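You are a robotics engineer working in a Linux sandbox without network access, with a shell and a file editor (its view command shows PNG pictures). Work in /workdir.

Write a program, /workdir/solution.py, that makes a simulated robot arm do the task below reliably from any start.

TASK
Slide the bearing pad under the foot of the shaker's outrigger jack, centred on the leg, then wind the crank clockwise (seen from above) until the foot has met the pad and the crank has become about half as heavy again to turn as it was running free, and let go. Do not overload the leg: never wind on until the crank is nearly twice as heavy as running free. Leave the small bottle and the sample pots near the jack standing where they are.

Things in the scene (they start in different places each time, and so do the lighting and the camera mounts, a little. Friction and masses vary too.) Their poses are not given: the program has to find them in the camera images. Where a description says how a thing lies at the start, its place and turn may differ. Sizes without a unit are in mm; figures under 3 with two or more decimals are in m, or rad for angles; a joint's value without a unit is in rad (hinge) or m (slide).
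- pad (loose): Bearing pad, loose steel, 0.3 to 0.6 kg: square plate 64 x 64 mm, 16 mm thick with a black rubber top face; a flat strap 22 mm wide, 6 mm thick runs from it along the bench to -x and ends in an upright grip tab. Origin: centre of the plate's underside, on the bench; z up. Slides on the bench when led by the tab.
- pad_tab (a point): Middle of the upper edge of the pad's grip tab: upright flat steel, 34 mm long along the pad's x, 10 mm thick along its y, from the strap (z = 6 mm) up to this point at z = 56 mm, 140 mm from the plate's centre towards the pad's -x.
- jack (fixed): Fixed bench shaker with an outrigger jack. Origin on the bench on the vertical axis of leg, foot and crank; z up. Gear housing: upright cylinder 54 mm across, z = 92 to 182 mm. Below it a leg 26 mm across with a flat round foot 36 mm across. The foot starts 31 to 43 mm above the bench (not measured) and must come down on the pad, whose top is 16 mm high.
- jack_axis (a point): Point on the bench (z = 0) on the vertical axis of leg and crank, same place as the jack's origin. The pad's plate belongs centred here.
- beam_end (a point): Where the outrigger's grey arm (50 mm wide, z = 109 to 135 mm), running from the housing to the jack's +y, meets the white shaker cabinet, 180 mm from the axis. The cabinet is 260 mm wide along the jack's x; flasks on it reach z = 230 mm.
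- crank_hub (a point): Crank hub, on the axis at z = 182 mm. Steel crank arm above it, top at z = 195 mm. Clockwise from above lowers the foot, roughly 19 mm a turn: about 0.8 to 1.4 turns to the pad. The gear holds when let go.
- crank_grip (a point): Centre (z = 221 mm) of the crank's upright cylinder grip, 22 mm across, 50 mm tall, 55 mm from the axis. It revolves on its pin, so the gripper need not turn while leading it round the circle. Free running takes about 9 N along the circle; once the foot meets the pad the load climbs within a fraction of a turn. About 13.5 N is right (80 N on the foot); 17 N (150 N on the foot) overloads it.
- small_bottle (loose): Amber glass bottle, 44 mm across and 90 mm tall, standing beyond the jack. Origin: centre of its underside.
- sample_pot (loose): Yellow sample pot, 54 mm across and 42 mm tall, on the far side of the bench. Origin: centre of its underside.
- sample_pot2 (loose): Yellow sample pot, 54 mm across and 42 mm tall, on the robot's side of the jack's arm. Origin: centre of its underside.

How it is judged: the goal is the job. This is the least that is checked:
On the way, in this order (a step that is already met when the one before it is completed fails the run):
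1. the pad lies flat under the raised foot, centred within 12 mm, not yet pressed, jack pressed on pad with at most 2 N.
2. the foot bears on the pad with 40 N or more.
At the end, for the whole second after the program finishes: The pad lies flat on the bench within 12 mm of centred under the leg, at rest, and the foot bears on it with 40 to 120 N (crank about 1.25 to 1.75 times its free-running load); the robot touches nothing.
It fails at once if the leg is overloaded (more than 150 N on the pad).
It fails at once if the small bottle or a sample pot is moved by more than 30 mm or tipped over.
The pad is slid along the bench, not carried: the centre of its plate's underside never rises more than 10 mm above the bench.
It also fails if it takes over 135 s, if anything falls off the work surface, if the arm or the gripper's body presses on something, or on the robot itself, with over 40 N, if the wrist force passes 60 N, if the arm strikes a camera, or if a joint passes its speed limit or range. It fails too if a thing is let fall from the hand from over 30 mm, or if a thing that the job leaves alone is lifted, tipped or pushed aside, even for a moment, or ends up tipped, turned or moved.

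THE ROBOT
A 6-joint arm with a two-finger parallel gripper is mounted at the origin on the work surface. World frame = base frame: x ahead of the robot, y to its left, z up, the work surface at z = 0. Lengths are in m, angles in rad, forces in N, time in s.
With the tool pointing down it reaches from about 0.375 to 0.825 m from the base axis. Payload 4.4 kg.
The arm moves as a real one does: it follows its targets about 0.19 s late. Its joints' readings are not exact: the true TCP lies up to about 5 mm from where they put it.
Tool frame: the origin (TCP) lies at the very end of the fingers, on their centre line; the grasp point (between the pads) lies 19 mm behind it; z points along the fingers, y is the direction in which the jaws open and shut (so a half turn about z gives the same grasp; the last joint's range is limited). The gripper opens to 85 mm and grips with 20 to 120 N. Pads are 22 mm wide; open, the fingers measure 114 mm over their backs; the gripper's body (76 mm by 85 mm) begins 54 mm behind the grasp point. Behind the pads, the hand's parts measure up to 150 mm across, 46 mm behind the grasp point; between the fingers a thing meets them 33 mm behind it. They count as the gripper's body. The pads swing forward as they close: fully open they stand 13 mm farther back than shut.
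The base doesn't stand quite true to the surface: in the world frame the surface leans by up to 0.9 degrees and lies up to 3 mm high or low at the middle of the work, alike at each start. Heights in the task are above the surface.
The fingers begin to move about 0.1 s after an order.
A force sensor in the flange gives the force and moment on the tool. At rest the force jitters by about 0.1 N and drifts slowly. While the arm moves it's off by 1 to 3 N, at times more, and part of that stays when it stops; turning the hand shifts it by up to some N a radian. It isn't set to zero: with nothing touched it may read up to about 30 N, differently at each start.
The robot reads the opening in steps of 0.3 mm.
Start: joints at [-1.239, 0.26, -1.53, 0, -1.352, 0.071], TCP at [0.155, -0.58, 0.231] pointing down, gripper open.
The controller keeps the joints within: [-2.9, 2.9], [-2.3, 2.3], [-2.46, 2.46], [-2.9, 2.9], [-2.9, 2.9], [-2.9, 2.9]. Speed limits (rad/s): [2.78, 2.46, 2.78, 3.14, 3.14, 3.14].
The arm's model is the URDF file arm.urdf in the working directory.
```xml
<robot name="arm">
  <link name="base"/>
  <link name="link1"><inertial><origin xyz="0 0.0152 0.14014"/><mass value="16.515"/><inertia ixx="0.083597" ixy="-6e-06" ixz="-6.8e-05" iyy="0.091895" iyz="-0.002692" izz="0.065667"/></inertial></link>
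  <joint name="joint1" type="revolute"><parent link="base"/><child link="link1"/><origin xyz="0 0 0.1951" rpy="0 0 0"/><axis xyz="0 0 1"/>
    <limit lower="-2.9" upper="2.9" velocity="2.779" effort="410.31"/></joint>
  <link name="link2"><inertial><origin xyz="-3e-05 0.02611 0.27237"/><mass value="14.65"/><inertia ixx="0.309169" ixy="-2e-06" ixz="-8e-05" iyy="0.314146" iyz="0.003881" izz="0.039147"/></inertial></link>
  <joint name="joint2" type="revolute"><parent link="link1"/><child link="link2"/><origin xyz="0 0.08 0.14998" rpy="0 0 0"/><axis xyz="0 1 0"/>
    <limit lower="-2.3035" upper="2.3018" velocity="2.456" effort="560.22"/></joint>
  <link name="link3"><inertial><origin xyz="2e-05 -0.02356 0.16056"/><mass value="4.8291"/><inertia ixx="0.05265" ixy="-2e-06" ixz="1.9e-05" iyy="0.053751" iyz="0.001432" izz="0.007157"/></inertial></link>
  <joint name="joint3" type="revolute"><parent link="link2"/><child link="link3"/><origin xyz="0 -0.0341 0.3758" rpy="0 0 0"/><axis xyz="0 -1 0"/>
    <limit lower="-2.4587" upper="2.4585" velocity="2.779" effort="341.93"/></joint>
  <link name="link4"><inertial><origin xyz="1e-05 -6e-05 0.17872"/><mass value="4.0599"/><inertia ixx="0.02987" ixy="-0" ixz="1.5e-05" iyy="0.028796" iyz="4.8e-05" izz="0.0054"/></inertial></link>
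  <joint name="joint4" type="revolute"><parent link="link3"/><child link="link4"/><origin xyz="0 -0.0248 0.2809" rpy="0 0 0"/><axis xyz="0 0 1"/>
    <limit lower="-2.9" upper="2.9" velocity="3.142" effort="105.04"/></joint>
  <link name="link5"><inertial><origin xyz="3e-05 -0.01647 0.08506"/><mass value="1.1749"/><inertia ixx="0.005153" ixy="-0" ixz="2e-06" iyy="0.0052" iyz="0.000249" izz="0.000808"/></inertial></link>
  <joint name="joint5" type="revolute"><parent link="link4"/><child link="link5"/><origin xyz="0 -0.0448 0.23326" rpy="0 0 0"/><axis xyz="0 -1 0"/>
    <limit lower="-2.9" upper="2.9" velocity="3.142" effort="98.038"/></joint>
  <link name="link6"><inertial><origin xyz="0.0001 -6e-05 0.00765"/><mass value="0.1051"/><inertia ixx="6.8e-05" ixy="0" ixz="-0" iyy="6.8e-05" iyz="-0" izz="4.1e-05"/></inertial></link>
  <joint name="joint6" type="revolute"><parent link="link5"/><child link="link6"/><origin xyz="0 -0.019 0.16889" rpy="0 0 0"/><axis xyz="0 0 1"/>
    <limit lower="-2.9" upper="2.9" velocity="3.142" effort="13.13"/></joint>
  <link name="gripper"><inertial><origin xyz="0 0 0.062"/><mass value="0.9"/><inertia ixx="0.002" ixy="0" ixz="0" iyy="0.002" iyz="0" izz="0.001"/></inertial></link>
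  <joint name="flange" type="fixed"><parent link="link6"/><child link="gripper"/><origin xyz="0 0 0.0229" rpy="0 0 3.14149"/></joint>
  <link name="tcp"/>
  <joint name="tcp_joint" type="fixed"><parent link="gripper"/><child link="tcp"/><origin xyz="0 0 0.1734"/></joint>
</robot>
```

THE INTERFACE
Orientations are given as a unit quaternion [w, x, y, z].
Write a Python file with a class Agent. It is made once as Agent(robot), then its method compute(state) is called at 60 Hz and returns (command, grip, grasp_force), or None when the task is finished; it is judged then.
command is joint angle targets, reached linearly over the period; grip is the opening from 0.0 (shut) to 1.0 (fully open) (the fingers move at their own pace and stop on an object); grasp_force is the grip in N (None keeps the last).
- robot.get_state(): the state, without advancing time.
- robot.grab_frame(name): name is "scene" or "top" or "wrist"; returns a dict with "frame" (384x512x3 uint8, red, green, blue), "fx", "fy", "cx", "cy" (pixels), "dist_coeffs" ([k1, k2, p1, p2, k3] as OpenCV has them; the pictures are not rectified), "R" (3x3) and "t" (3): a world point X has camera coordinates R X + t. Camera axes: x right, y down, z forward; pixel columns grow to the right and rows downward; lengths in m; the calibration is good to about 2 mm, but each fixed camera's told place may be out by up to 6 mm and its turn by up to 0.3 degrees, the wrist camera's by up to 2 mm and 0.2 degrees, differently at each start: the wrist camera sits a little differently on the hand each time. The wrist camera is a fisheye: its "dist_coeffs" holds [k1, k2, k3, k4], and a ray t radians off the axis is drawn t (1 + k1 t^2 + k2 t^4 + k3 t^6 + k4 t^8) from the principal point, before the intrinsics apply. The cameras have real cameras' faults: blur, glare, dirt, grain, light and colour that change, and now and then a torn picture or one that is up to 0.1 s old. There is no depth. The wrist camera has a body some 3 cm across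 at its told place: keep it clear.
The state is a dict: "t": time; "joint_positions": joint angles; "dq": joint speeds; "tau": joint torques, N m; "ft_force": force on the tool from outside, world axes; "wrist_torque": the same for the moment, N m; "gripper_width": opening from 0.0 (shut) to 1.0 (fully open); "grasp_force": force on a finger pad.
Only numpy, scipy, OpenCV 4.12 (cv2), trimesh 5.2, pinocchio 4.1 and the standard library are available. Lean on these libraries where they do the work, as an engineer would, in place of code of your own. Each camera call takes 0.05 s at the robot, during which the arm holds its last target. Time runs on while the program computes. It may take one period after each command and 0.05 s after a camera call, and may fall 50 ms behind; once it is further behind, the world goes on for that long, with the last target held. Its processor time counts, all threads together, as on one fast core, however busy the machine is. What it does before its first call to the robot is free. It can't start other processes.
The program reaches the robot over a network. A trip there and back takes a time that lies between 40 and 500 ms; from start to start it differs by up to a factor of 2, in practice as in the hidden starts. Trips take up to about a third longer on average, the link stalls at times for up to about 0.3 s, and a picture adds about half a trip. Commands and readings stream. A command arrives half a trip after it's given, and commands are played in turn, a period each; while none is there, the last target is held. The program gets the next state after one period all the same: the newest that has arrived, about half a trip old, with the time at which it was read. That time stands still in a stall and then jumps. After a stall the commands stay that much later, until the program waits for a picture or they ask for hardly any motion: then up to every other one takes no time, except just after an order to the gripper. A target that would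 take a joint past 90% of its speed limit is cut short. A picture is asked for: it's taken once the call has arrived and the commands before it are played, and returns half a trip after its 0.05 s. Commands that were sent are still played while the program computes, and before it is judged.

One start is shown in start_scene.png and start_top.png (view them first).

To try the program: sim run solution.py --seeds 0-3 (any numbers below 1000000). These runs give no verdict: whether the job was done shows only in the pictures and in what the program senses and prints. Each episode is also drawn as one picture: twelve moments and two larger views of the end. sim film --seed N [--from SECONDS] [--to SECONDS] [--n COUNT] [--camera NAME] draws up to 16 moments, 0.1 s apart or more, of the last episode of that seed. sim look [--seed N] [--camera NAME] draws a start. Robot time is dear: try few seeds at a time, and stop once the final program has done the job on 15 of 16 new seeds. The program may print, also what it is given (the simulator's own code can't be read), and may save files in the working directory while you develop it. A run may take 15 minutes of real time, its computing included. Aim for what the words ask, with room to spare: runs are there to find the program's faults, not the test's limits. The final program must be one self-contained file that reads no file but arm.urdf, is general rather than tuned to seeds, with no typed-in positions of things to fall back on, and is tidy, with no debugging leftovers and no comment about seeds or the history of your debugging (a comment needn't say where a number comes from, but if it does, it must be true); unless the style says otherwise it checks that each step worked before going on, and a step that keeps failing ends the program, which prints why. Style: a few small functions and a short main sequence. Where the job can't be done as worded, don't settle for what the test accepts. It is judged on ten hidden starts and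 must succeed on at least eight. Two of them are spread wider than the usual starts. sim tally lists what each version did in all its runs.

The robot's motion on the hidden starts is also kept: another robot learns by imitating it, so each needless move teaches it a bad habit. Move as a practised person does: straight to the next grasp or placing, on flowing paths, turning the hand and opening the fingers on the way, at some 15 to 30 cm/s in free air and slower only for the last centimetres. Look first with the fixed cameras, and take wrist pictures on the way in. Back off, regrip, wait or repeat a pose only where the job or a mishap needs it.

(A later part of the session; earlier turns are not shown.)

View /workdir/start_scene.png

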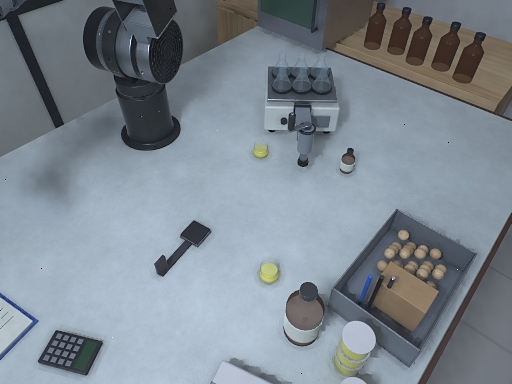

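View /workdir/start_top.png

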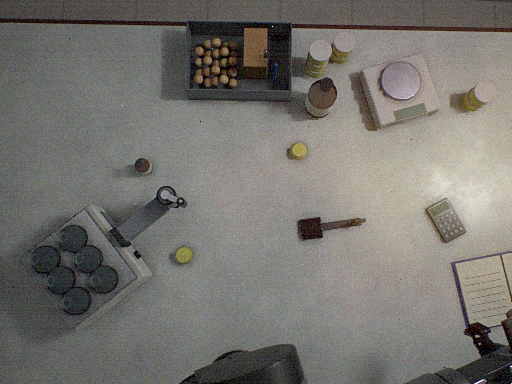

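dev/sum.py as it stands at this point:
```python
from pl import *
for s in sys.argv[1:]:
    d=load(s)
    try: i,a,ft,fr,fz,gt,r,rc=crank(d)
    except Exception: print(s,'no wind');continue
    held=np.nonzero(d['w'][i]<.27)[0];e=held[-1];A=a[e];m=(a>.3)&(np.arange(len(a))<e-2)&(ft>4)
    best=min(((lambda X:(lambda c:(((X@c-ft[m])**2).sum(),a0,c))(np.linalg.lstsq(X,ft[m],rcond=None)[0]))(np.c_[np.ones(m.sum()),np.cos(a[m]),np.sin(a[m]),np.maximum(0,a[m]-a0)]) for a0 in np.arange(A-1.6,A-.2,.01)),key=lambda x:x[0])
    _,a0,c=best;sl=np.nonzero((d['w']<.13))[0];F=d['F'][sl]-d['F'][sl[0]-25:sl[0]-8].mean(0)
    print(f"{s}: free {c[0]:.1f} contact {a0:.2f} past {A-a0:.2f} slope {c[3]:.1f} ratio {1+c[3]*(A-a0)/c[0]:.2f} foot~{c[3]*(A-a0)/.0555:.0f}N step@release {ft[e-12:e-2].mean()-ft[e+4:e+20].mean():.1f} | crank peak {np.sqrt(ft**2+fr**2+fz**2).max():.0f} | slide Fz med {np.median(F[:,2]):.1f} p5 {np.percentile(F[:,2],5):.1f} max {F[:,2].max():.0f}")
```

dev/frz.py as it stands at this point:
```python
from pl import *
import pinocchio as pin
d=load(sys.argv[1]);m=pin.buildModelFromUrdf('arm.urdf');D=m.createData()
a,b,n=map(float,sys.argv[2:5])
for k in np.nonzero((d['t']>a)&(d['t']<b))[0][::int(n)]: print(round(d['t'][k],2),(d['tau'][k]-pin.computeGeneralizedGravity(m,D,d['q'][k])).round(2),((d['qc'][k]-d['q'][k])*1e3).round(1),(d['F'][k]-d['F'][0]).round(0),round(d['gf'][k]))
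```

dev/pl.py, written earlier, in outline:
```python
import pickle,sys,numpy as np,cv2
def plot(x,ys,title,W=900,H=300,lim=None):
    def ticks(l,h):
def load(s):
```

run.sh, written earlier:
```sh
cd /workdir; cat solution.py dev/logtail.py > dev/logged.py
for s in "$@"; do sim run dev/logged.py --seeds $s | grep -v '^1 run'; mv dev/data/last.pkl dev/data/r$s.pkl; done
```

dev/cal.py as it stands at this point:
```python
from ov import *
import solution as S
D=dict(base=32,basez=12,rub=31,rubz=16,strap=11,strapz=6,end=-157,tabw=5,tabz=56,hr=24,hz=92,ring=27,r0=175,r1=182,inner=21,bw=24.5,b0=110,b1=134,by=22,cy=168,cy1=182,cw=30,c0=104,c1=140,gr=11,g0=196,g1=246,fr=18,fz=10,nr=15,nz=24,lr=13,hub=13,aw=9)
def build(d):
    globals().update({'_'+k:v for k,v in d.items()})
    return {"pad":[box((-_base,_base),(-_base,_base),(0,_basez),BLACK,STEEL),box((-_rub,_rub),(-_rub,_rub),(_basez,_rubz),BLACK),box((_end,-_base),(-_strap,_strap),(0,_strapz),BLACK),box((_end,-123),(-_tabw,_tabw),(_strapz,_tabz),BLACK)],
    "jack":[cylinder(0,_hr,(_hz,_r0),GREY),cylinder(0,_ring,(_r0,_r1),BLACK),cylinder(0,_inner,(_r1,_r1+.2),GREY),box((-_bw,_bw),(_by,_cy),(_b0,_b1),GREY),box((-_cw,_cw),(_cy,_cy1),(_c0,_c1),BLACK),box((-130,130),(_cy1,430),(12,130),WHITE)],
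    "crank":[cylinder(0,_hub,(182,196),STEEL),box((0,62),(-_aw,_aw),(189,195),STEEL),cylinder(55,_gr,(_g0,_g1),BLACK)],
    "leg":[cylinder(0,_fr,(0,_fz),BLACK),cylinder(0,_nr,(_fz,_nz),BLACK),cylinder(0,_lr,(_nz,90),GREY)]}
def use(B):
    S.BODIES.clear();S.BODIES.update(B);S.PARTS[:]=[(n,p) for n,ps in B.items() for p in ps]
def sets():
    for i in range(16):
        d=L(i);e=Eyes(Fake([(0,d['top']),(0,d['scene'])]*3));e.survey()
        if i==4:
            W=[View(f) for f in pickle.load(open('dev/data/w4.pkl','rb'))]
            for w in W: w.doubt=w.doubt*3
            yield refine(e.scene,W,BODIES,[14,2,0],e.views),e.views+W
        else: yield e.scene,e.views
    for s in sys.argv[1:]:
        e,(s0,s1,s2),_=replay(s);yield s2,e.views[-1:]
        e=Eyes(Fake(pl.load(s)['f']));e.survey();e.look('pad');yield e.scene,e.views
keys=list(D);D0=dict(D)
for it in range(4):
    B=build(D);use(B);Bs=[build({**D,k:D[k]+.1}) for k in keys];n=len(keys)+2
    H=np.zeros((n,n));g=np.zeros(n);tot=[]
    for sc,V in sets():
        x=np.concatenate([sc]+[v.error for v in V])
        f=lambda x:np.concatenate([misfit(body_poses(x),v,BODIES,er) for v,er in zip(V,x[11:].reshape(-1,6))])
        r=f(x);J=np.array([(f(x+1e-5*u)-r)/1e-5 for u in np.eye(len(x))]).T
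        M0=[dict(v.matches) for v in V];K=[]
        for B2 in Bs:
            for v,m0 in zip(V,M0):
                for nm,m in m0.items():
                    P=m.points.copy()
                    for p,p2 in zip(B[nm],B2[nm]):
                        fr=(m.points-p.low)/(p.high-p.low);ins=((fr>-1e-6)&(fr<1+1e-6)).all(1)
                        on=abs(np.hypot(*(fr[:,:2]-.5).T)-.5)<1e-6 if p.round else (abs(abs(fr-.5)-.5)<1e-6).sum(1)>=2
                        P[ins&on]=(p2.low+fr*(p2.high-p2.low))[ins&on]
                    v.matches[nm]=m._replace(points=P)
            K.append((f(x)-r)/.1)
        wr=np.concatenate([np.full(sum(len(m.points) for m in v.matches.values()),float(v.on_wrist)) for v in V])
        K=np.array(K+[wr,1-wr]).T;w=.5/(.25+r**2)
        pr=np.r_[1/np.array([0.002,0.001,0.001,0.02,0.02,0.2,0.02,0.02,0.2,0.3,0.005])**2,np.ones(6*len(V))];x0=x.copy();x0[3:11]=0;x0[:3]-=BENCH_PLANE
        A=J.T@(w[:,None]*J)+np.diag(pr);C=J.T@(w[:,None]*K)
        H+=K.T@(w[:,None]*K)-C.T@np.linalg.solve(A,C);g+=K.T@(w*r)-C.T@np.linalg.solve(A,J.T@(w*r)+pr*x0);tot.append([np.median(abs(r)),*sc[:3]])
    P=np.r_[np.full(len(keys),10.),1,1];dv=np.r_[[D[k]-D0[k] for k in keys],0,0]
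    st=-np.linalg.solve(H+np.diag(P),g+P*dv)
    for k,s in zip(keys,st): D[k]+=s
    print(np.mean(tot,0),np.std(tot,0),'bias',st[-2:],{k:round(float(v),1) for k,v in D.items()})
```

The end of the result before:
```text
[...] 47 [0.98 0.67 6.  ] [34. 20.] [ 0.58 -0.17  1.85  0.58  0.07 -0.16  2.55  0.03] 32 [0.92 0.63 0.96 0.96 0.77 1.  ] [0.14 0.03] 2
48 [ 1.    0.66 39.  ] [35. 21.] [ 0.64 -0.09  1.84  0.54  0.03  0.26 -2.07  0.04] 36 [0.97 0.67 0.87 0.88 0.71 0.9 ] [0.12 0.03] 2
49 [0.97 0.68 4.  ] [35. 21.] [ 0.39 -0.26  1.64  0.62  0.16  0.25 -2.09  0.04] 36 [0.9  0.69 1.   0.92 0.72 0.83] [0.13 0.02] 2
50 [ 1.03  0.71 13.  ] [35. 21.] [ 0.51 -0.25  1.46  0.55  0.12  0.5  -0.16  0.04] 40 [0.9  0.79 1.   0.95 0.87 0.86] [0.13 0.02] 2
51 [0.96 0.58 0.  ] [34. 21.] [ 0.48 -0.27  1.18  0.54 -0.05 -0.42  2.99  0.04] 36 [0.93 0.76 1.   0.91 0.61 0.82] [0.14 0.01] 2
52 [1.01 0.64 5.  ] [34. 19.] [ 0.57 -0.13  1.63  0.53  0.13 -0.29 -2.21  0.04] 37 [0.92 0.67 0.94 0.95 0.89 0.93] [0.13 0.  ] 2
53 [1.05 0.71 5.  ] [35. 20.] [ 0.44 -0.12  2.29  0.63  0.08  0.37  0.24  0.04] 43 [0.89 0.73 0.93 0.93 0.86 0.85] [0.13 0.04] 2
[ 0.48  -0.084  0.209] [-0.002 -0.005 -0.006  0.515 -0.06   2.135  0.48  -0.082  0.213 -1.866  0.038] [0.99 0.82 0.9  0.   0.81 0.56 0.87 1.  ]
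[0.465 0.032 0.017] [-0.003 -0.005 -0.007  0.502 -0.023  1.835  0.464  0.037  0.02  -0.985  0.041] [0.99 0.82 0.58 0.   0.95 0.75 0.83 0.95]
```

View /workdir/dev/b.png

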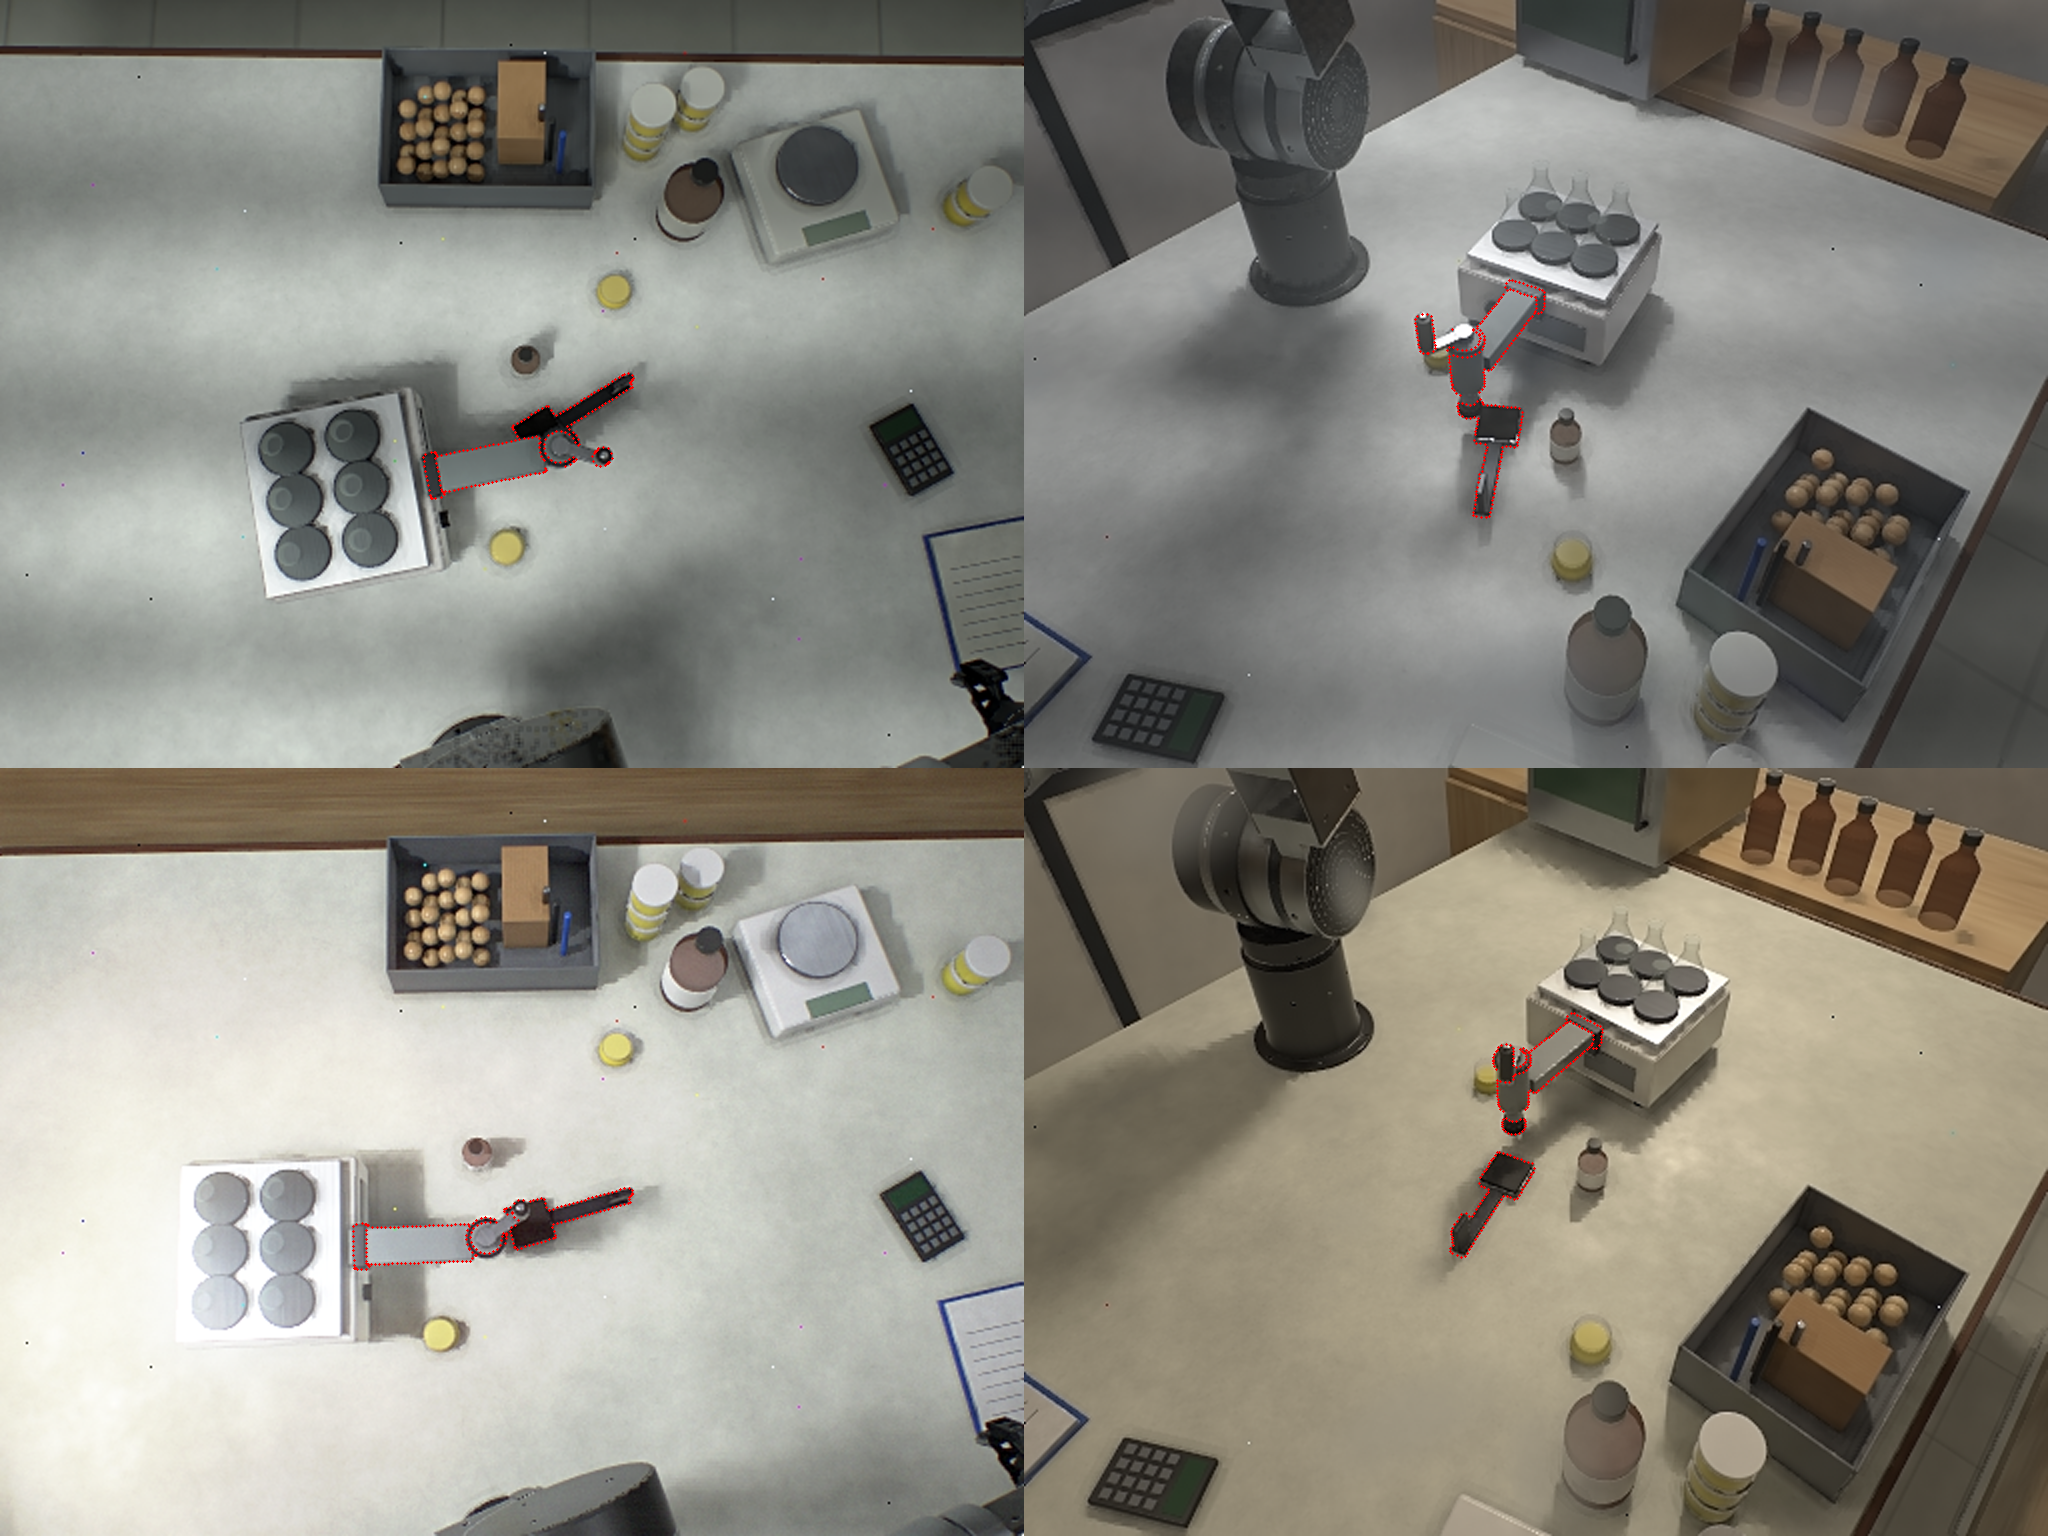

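```bash
cd /workdir; bash dev/run.sh 43 35 42; python dev/sum.py 43 35 42
cat > dev/inject.py <<'E'
_n={'p':0,'c':0};_p0=plan_slide;_c0=check_crank
def plan_slide(sc,b):
    m,l=_p0(sc,b);_n['p']+=1
    return (m,l+[-.008,-.008,0,0,0]) if _n['p']==1 else (m,l)
def check_crank(arm,g,d):
    if g.latest()[1]>1.15 and not _n['c']: _n['c']=1;raise Failure('injected')
    _c0(arm,g,d)
E
cat solution.py dev/logtail.py dev/inject.py > dev/inj.py; sim run dev/inj.py --seeds 20; mv dev/data/last.pkl dev/data/rinj.pkl; cp $(ls -t pics/* | head -1) dev/b.png
```

View /workdir/dev/b.png

```text
seed 43: ran (27.91 s, 0.79 s of it while the program computed)
  peaks (forces smoothed over 0.04 s; joint_speed as a share of its limit): {'wrist_N': 28.88, 'joint_speed': 0.21}
  printed:
    survey [-0.0018 -0.0053 -0.0061  0.515  -0.0604  2.135   0.4798 -0.082   0.2125 -1.8663  0.0382]
    look   [-0.0029 -0.0058 -0.0058  0.5143 -0.067   2.1275  0.4783 -0.0885  0.2108 -1.861   0.0376] [-0.   0.1  0.2  0.2 -0.3  0.2] [0.91 0.   0.   0.88]
    turn 0.15 bow 0.000 clear 0.040
    look   [-0.0015 -0.007  -0.0077  0.4811 -0.0888  2.2678  0.4789 -0.0889  0.2024 -1.8682  0.0362] [ 0.5  1.   1.3 -0.1 -0.2 -0.4] [0.91 0.79 0.87 0.  ]
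    The pad lies 2.2 mm from the leg's axis.
    integrator fix [ 0.1  0.4 -0.1  5.   3.9  0. ]
    After 1.18 turns the crank took 1.46 times its free 9.4 N.
seed 43 drawn, picture: /workdir/pics/film_58_43.png
seed 35: ran (34.5 s, 0.73 s of it while the program computed)
  peaks (forces smoothed over 0.04 s; joint_speed as a share of its limit): {'wrist_N': 25.76, 'joint_speed': 0.16}
  printed:
    survey [-0.0019 -0.0052 -0.0061  0.4712 -0.2386  2.0505  0.5797  0.1967  0.6766  0.57    0.041 ]
    look   [-0.0019 -0.0053 -0.0058  0.4675 -0.2359  2.0511  0.5763  0.1994  0.6768  0.5679  0.0411] [-0.3  0.1 -0.1  0.1  0.2  0.1] [0.86 0.   0.   0.  ]
    turn 0.00 bow 0.067 clear 0.038
    look   [-0.0018 -0.0052 -0.0066  0.5758  0.1971  2.0573  0.5786  0.1953  0.6702  0.5756  0.0413] [ 0.5 -0.1  0.4  0.1  0.  -0. ] [0.75 0.87 0.69 0.  ]
    The pad lies 3.3 mm from the leg's axis.
    integrator fix [-0.7  0.6 -2.3  0.3  5.  -0.3]
    After 1.50 turns the crank took 1.51 times its free 9.4 N.
seed 35 drawn, picture: /workdir/pics/film_59_35.png
seed 42: ran (31.86 s, 0.71 s of it while the program computed)
  peaks (forces smoothed over 0.04 s; joint_speed as a share of its limit): {'wrist_N': 40.42, 'joint_speed': 0.21}
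  printed:
    survey [-0.0019 -0.0054 -0.0065  0.6979 -0.0965  1.3899  0.5645  0.0184  0.1081  0.0236  0.0426]
    look   [-0.001  -0.0055 -0.007   0.6942 -0.098   1.3933  0.5612  0.0167  0.1093  0.0253  0.0429] [ 0.3  0.2 -0.2  0.1  0.  -0.2] [0.79 0.   0.   0.  ]
    turn 0.00 bow 0.000 clear 0.035
    look   [-0.0002 -0.0059 -0.0072  0.5616  0.0154  1.3913  0.5615  0.0151  0.1054  0.026   0.0425] [ 0.4  0.2  0.4  0.1 -0.  -0.5] [0.73 0.88 0.81 0.  ]
    The pad lies 0.4 mm from the leg's axis.
    integrator fix [-1.5  2.   0.1  2.6  0.8 -1. ]
    After 1.50 turns the crank took 1.48 times its free 9.3 N.
seed 42 drawn, picture: /workdir/pics/film_60_42.png
43: free 9.4 contact 6.71 past 0.76 slope 6.0 ratio 1.49 foot~82N step@release 13.7 | crank peak 30 | slide Fz med 0.4 p5 -0.9 max 4
35: free 9.3 contact 8.68 past 0.79 slope 6.0 ratio 1.51 foot~86N step@release 13.6 | crank peak 32 | slide Fz med -0.4 p5 -2.6 max 1
42: free 9.3 contact 8.73 past 0.76 slope 6.1 ratio 1.50 foot~83N step@release 14.0 | crank peak 41 | slide Fz med 0.0 p5 -2.0 max 10
seed 20: ran (48.73 s, 1.57 s of it while the program computed)
  peaks (forces smoothed over 0.04 s; joint_speed as a share of its limit): {'wrist_N': 25.49, 'joint_speed': 0.16}
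  printed:
    survey [-0.0021 -0.0051 -0.0062  0.5178 -0.3216  1.8469  0.576   0.0425 -0.0795 -1.4313  0.0368]
    look   [ 0.     -0.005  -0.007   0.5152 -0.3182  1.8472  0.5736  0.0452 -0.0787 -1.4302  0.0372] [-0.3 -0.1 -0.1  0.1  0.4 -0.5] [0.86 0.   0.   0.  ]
    turn 0.00 bow 0.000 clear 0.032
    look   [ 0.0008 -0.0047 -0.0067  0.5648  0.0349  1.8498  0.5754  0.0404 -0.0759 -1.4315  0.0374] [ 0.1 -0.1 -0.2  0.1  0.2 -0.7] [0.83 0.92 0.5  0.  ]
    Mishap: the pad lies 11.9 mm off the leg's axis.
    look   [ 0.0004 -0.0043 -0.0065  0.5646  0.0354  1.8516  0.5753  0.041  -0.0748 -1.4292  0.0385] [ 0.  -0.  -0.4 -0.1  0.2  0.4] [0.87 0.   0.   0.87]
    turn 0.00 bow 0.000 clear 0.030
    look   [ 0.0014 -0.0049 -0.0069  0.5732  0.0397  1.8578  0.5754  0.0404 -0.0762 -1.431   0.0377] [ 0.2  0.   0.1  0.1 -0.  -0.5] [0.76 0.89 0.47 0.  ]
    The pad lies 2.3 mm from the leg's axis.
    integrator fix [ 0.8 -0.1 -0.   8.5 -0.6  0.1]
    Mishap: injected.
    look   [ 0.0011 -0.0056 -0.0066  0.5734  0.0396  1.8585  0.5754  0.0405 -0.0759 -3.1272  0.038 ] [ 0.2  0.4 -0.2 -0.3  0.3  0.6] [0.76 0.84 0.68 0.  ]
    integrator fix [ 0.5 -6.1 -4.   9.7 -0.3  0.2]
    After 1.30 turns the crank took 1.46 times its free 9.4 N.
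seed 20 drawn, picture: /workdir/pics/film_61_20.png
1 run
```

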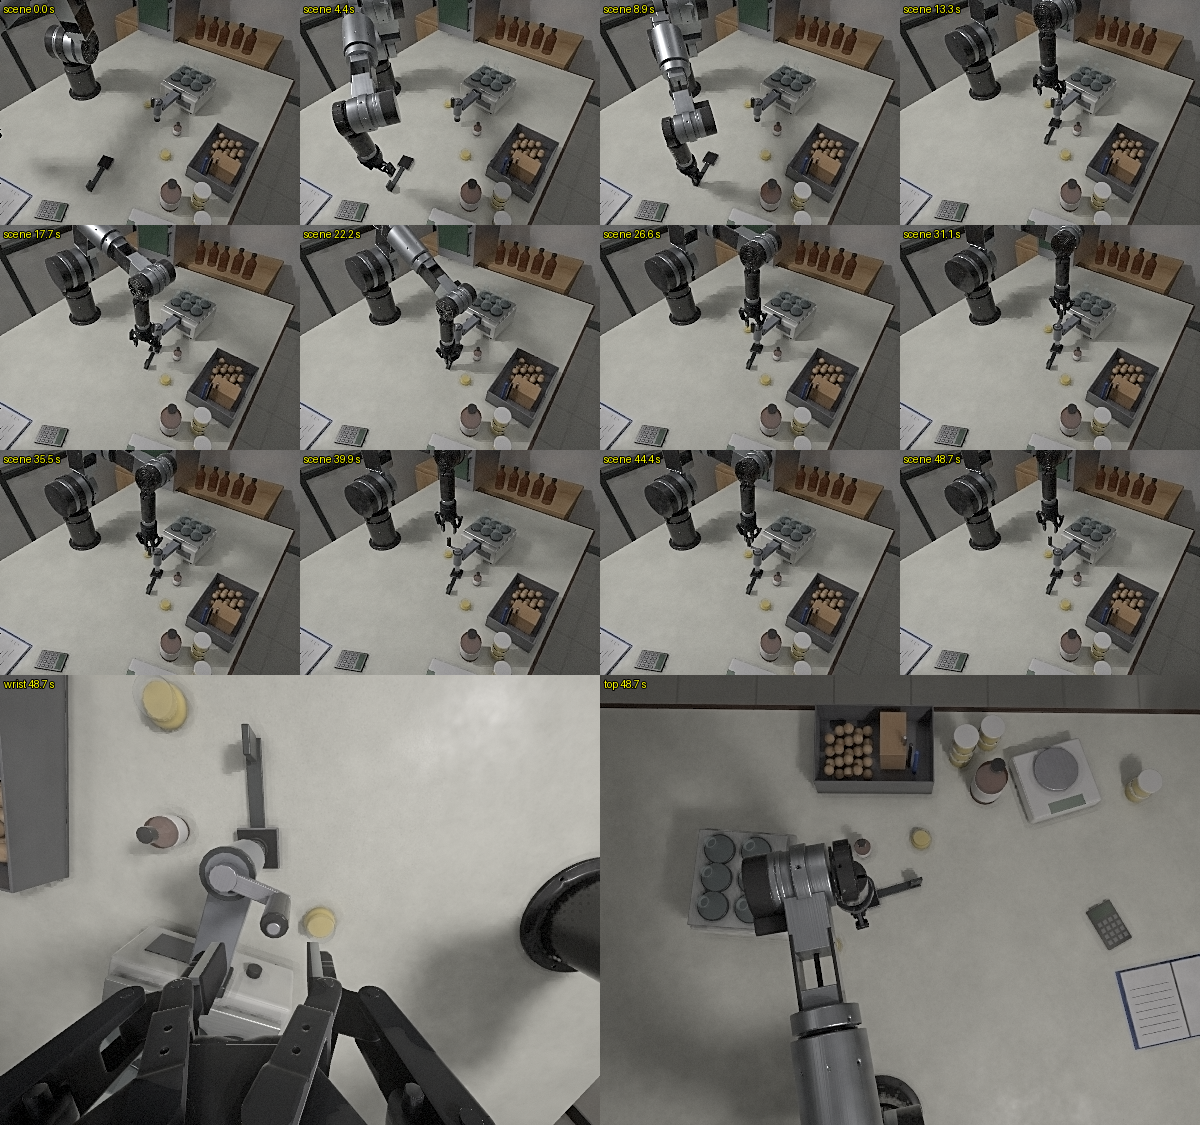

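```bash
cd /workdir; python dev/pl.py 42 35 43; sed -i 's/hub=13,aw=9)/hub=13,aw=9,pr=4.7,pz=252)/; s/cylinder(55,_gr,(_g0,_g1),BLACK)/&,cylinder(55,_pr,(_g1,_pz-.2),BLACK),cylinder(55,_pr,(_pz-.2,_pz),STEEL)/' dev/cal.py; python dev/cal.py 4 2 11 13 0 9 1 21 22 23 43 35 42 | tail -1
```

View /workdir/dev/a.png

```text
[(0.0, 'glide'), (4.2, 'hold'), (4.5, 'glide'), (6.5, 'grasp'), (7.7, 'glide'), (9.5, 'hold'), (9.8, 'hold'), (10.1, 'glide'), (12.0, 'hold'), (12.2, 'glide'), (14.2, 'grasp'), (15.3, 'wind'), (28.4, 'hold'), (28.6, 'glide'), (29.6, 'job')]
[(0.0, 'glide'), (3.9, 'hold'), (4.1, 'glide'), (6.4, 'grasp'), (7.7, 'glide'), (11.4, 'hold'), (11.6, 'hold'), (11.9, 'glide'), (13.8, 'hold'), (14.0, 'glide'), (16.2, 'grasp'), (17.5, 'wind'), (31.1, 'hold'), (31.3, 'glide'), (32.2, 'job')]
[(0.0, 'glide'), (4.1, 'hold'), (4.3, 'glide'), (6.4, 'grasp'), (7.6, 'glide'), (8.4, 'hold'), (8.7, 'hold'), (9.0, 'glide'), (10.8, 'hold'), (11.0, 'glide'), (12.8, 'grasp'), (14.0, 'wind'), (24.7, 'hold'), (24.9, 'glide'), (25.7, 'job')]
[ 0.229 -0.002 -0.005 -0.006] [0.06  0.001 0.    0.   ] bias [-0.159 -0.019] {'base': 31.5, 'basez': 10.6, 'rub': 30.9, 'rubz': 15.2, 'strap': 11.4, 'strapz': 6.5, 'end': -156.0, 'tabw': 4.9, 'tabz': 55.9, 'hr': 23.2, 'hz': 92.8, 'ring': 26.7, 'r0': 175.4, 'r1': 182.2, 'inner': 20.8, 'bw': 24.3, 'b0': 110.7, 'b1': 134.2, 'by': 21.5, 'cy': 165.9, 'cy1': 183.1, 'cw': 29.8, 'c0': 103.8, 'c1': 138.5, 'gr': 10.6, 'g0': 196.6, 'g1': 246.4, 'fr': 17.9, 'fz': 10.1, 'nr': 15.3, 'nz': 23.9, 'lr': 12.9, 'hub': 12.4, 'aw': 7.8, 'pr': 4.4, 'pz': 252.3}
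```

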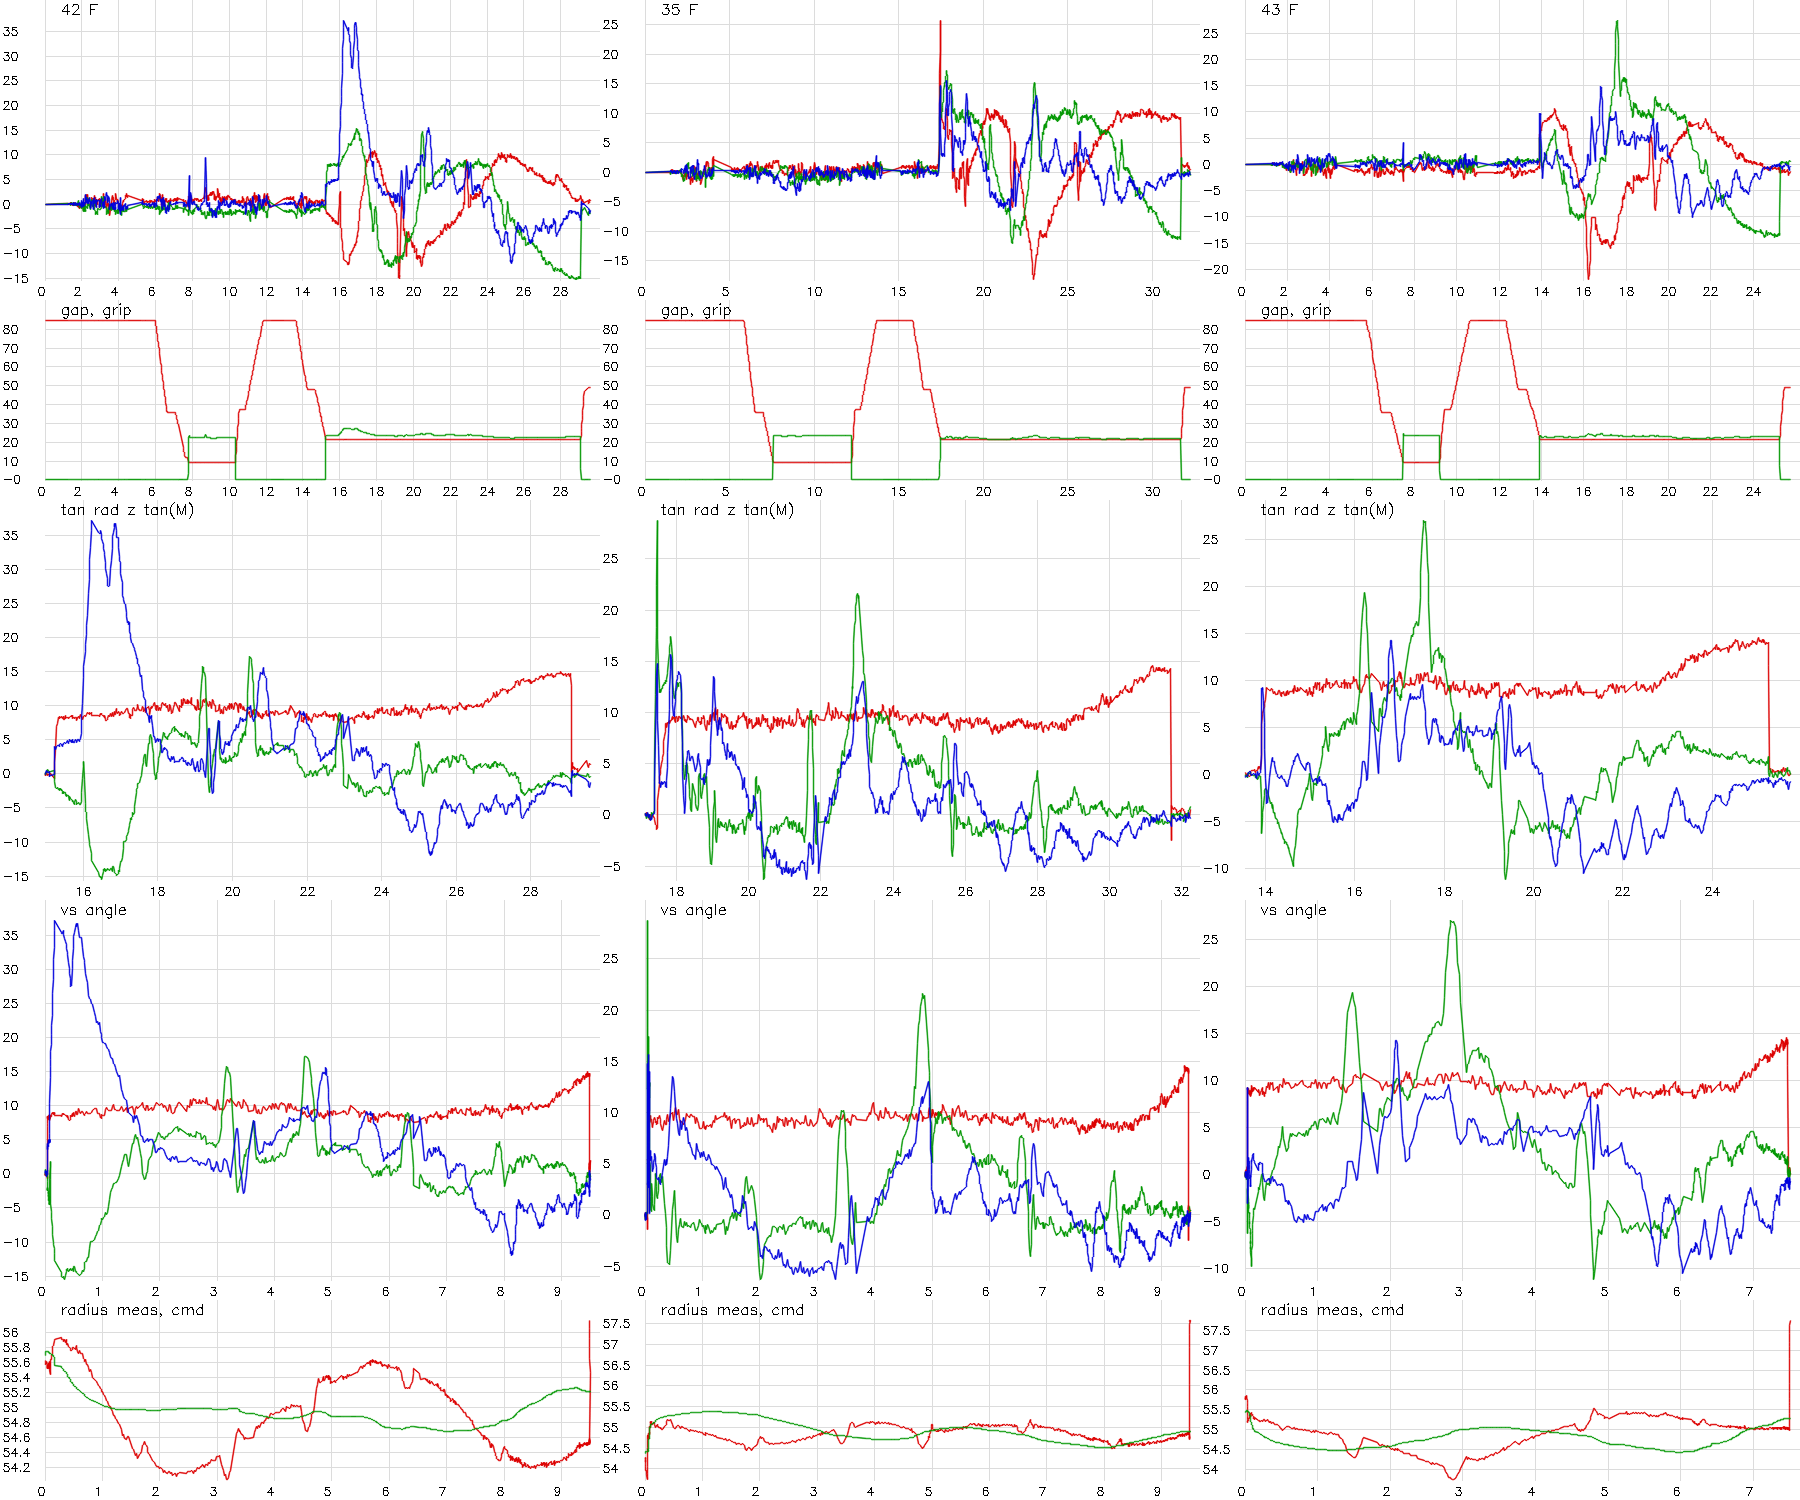

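```bash
cd /workdir; python dev/frz.py 42 14.3 16.7 4; python -c "
import sys;sys.path.insert(0,'dev')
from pl import *
d=load(42);k=[p.endswith('wind') for p in d['ph']].index(True);print(d['t'][k]);print((np.diff(d['qc'][k-80:k+30],axis=0)[::4]*1e6).round())"
```

```text
14.32 [ 20.8   13.83 -18.01  -3.9    6.58   0.7 ] [ -1.5   6.3 -14.8   0.2  25.4  -1.7] [ 1. -0. -0.] 0
14.38 [ 21.26  27.68 -16.86  -3.84   6.51   0.71] [-2.1  6.3 -8.3  0.1 16.9 -2.4] [ 1. -1. -0.] 0
14.48 [ 22.02  45.28 -20.8   -3.78   6.41   0.7 ] [-2.8  6.2 -3.6  0.1  8.7 -3.1] [ 1. -2. -0.] 0
14.54 [ 22.66  46.54 -24.03  -3.71   6.39   0.7 ] [-3.4  5.7 -2.1  0.1  4.8 -3.7] [ 1. -1. -0.] 0
14.58 [ 23.06  43.97 -25.32  -3.69   6.38   0.7 ] [-3.9  5.  -1.7  0.1  3.3 -4.4] [-0. -1. -0.] 0
14.65 [  3.99  36.23 -26.27  -3.63   6.4    0.46] [-4.5  3.5 -1.2  0.2  1.7 -5. ] [ 0. -1. -1.] 0
14.78 [-13.57  25.64 -26.12  -3.51   6.46  -0.46] [-5.1  1.2 -0.5  0.1  0.7 -5.6] [ 1. -1. -0.] 0
14.84 [-18.47  26.62 -25.95  -3.46   6.44  -0.87] [-5.8  0.9 -0.4  0.1  0.7 -6.1] [ 0. -1. -0.] 0
14.92 [-25.47  23.   -26.31  -3.39   6.23  -0.74] [-6.4  0.9 -0.2  0.1  0.7 -5.3] [ 0. -1. -0.] 0
14.98 [-23.4   20.72 -26.53  -3.33   6.02  -0.7 ] [-6.7  0.9 -0.1  0.1  0.7 -5.2] [ 0. -0. -0.] 0
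14.98 [-23.4   20.72 -26.53  -3.33   6.02  -0.7 ] [-7.3  0.9 -0.1  0.1  0.7 -5.8] [ 0. -0. -0.] 0
15.02 [-22.09  19.53 -26.61  -3.31   5.88  -0.72] [-7.3  0.8 -0.1  0.2  0.7 -6.1] [ 1. -0.  1.] 0
15.08 [-20.28  17.38 -26.65  -3.28   5.6   -0.71] [-6.5  0.8 -0.1  0.1  0.6 -5.8] [ 1. -0.  0.] 0
15.24 [-19.58  13.55 -26.46  -3.12   4.75  -0.71] [-4.2  0.9 -0.1  0.1  0.7 -4.4] [-1.  1.  4.] 23
15.32 [-24.85  13.11 -26.06  -3.13   4.38  -0.72] [-3.9  0.9 -0.1 -0.   0.8 -3.8] [-2.  8.  4.] 24
15.39 [-26.92  14.35 -25.37  -3.11   4.27  -0.73] [-4.7  0.7 -0.2 -0.   0.6 -4.3] [-2.  8.  5.] 24
15.45 [-27.06  15.54 -24.58  -3.11   4.19  -0.71] [-5.9  0.6 -0.4 -0.   0.7 -5.4] [-3.  8.  4.] 24
15.52 [-26.72  16.96 -23.5   -3.11   4.09  -0.72] [-7.4  0.2 -0.7 -0.   0.7 -6.7] [-2.  8.  5.] 24
15.58 [-26.43  18.25 -22.45  -3.11   4.01  -0.71] [-9.4 -0.3 -1.2 -0.   0.8 -8.6] [-3.  8.  5.] 24
15.64 [-25.53  19.81 -21.94  -3.1    4.05  -0.72] [-11.7  -0.9  -2.    0.    0.9 -10.9] [-3.  8.  5.] 24
15.7 [-25.21  21.13 -22.26  -3.12   4.28  -0.7 ] [-14.6  -1.9  -3.1  -0.1   1.1 -13.9] [-3.  8.  5.] 24
15.76 [-24.34  15.88 -24.97  -3.56   4.37  -0.72] [-18.1  -3.2  -4.7  -0.    1.3 -17.5] [-4.  8.  5.] 24
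15.82 [-25.21   5.88 -29.7   -4.79   3.92  -0.76] [-22.3  -4.9  -6.7  -0.    1.7 -21.6] [-4.  8.  5.] 24
15.91 [-31.4   -0.34 -33.38  -5.9    3.74  -0.73] [-26.7  -7.2  -9.5  -0.1   2.1 -25.6] [-4.  8.  5.] 24
15.98 [-30.5   -3.83 -31.71  -6.41   5.26  -0.75] [-31.  -10.2 -12.7  -0.    2.6 -29.4] [-0.  8. 10.] 24
16.05 [-29.52  -8.2  -34.24  -6.71   7.28  -0.73] [-34.5 -13.8 -16.7   0.1   2.6 -32.8] [-4.  8. 18.] 25
16.12 [-29.51 -13.41 -35.42  -6.86   9.26  -0.74] [-37.8 -18.4 -21.8   0.    3.  -36.1] [-7.  9. 23.] 26
16.19 [-30.02 -21.71 -37.91  -6.94  10.52  -0.74] [-40.4 -23.6 -27.8   0.    3.5 -38.7] [-10.   9.  33.] 27
16.23 [-30.28 -23.81 -39.64  -6.96  10.97  -0.76] [-44.2 -29.6 -34.6   0.    4.5 -42.4] [-11.  10.  37.] 28
16.23 [-30.28 -23.81 -39.64  -6.96  10.97  -0.76] [-49.1 -36.2 -42.3   0.    5.6 -47.3] [-11.  10.  37.] 28
16.23 [-30.28 -23.81 -39.64  -6.96  10.97  -0.76] [-53.8 -43.4 -50.7   0.    6.8 -51.9] [-11.  10.  37.] 28
16.45 [-32.26 -22.91 -41.34  -7.    11.3   -0.75] [-46.4 -46.9 -54.7  -0.1   6.7 -44.4] [-12.  12.  35.] 28
16.52 [-29.92 -21.58 -40.94  -7.01  11.    -0.72] [-46.1 -52.7 -61.3  -0.1   7.3 -43.9] [-11.  12.  34.] 27
16.56 [-25.15 -15.1  -37.68  -7.    10.77  -0.71] [-46.9 -59.7 -69.3  -0.    8.1 -45. ] [-10.  12.  33.] 27
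16.62 [-22.51  -6.86 -33.3   -7.01  10.4   -0.72] [-46.7 -66.2 -76.9  -0.1   8.9 -45.6] [-10.  12.  30.] 27
16.69 [-31.4  -16.7  -37.24  -7.02  10.13  -0.75] [-47.4 -73.9 -85.7  -0.1   9.8 -46.1] [-9. 13. 28.] 27
15.325
[[   0.  169. -339.   -0.  507.    0.]
 [   0.   63. -125.   -0.  188.    0.]
 [   0.    7.  -14.   -0.   21.    0.]
 [-151.   -2.   -1.    0.   -1. -151.]
 [-151.   -2.   -1.    0.   -1. -151.]
 [-151.   -2.   -1.   -0.   -1. -151.]
 [-151.   -2.   -1.    0.   -1. -151.]
 [-151.   -2.   -1.   -0.   -1. -151.]
 [-151.   -1.   -1.    0.   -1. -151.]
 [-151.   -1.   -0.   -0.   -1. -151.]
 [-151.   -1.   -0.    0.   -1. -151.]
 [-151.   -1.    0.    0.   -1. -151.]
 [-151.   -1.    0.   -0.   -1. -151.]
 [-151.   -1.    0.   -0.   -1. -151.]
 [-151.   -1.    1.    0.   -1. -151.]
 [-151.   -0.    1.   -0.   -1. -151.]
 [-151.   -0.    1.   -0.   -1. -151.]
 [-151.   -0.    1.   -0.   -1. -151.]
 [   0.    0.    0.    0.    0.    0.]
 [   0.    0.    0.    0.    0.    0.]
 [-206.  -23.  -21.    0.   -2. -206.]
 [-324.  -40.  -40.    0.    0. -324.]
 [-441.  -64.  -68.   -0.    5. -441.]
 [-557.  -98. -109.    0.   11. -557.]
 [-671. -146. -166.   -0.   21. -671.]
 [-783. -210. -243.   -0.   34. -783.]
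 [-892. -291. -342.   -0.   51. -892.]
 [-997. -394. -467.    0.   73. -997.]]
```

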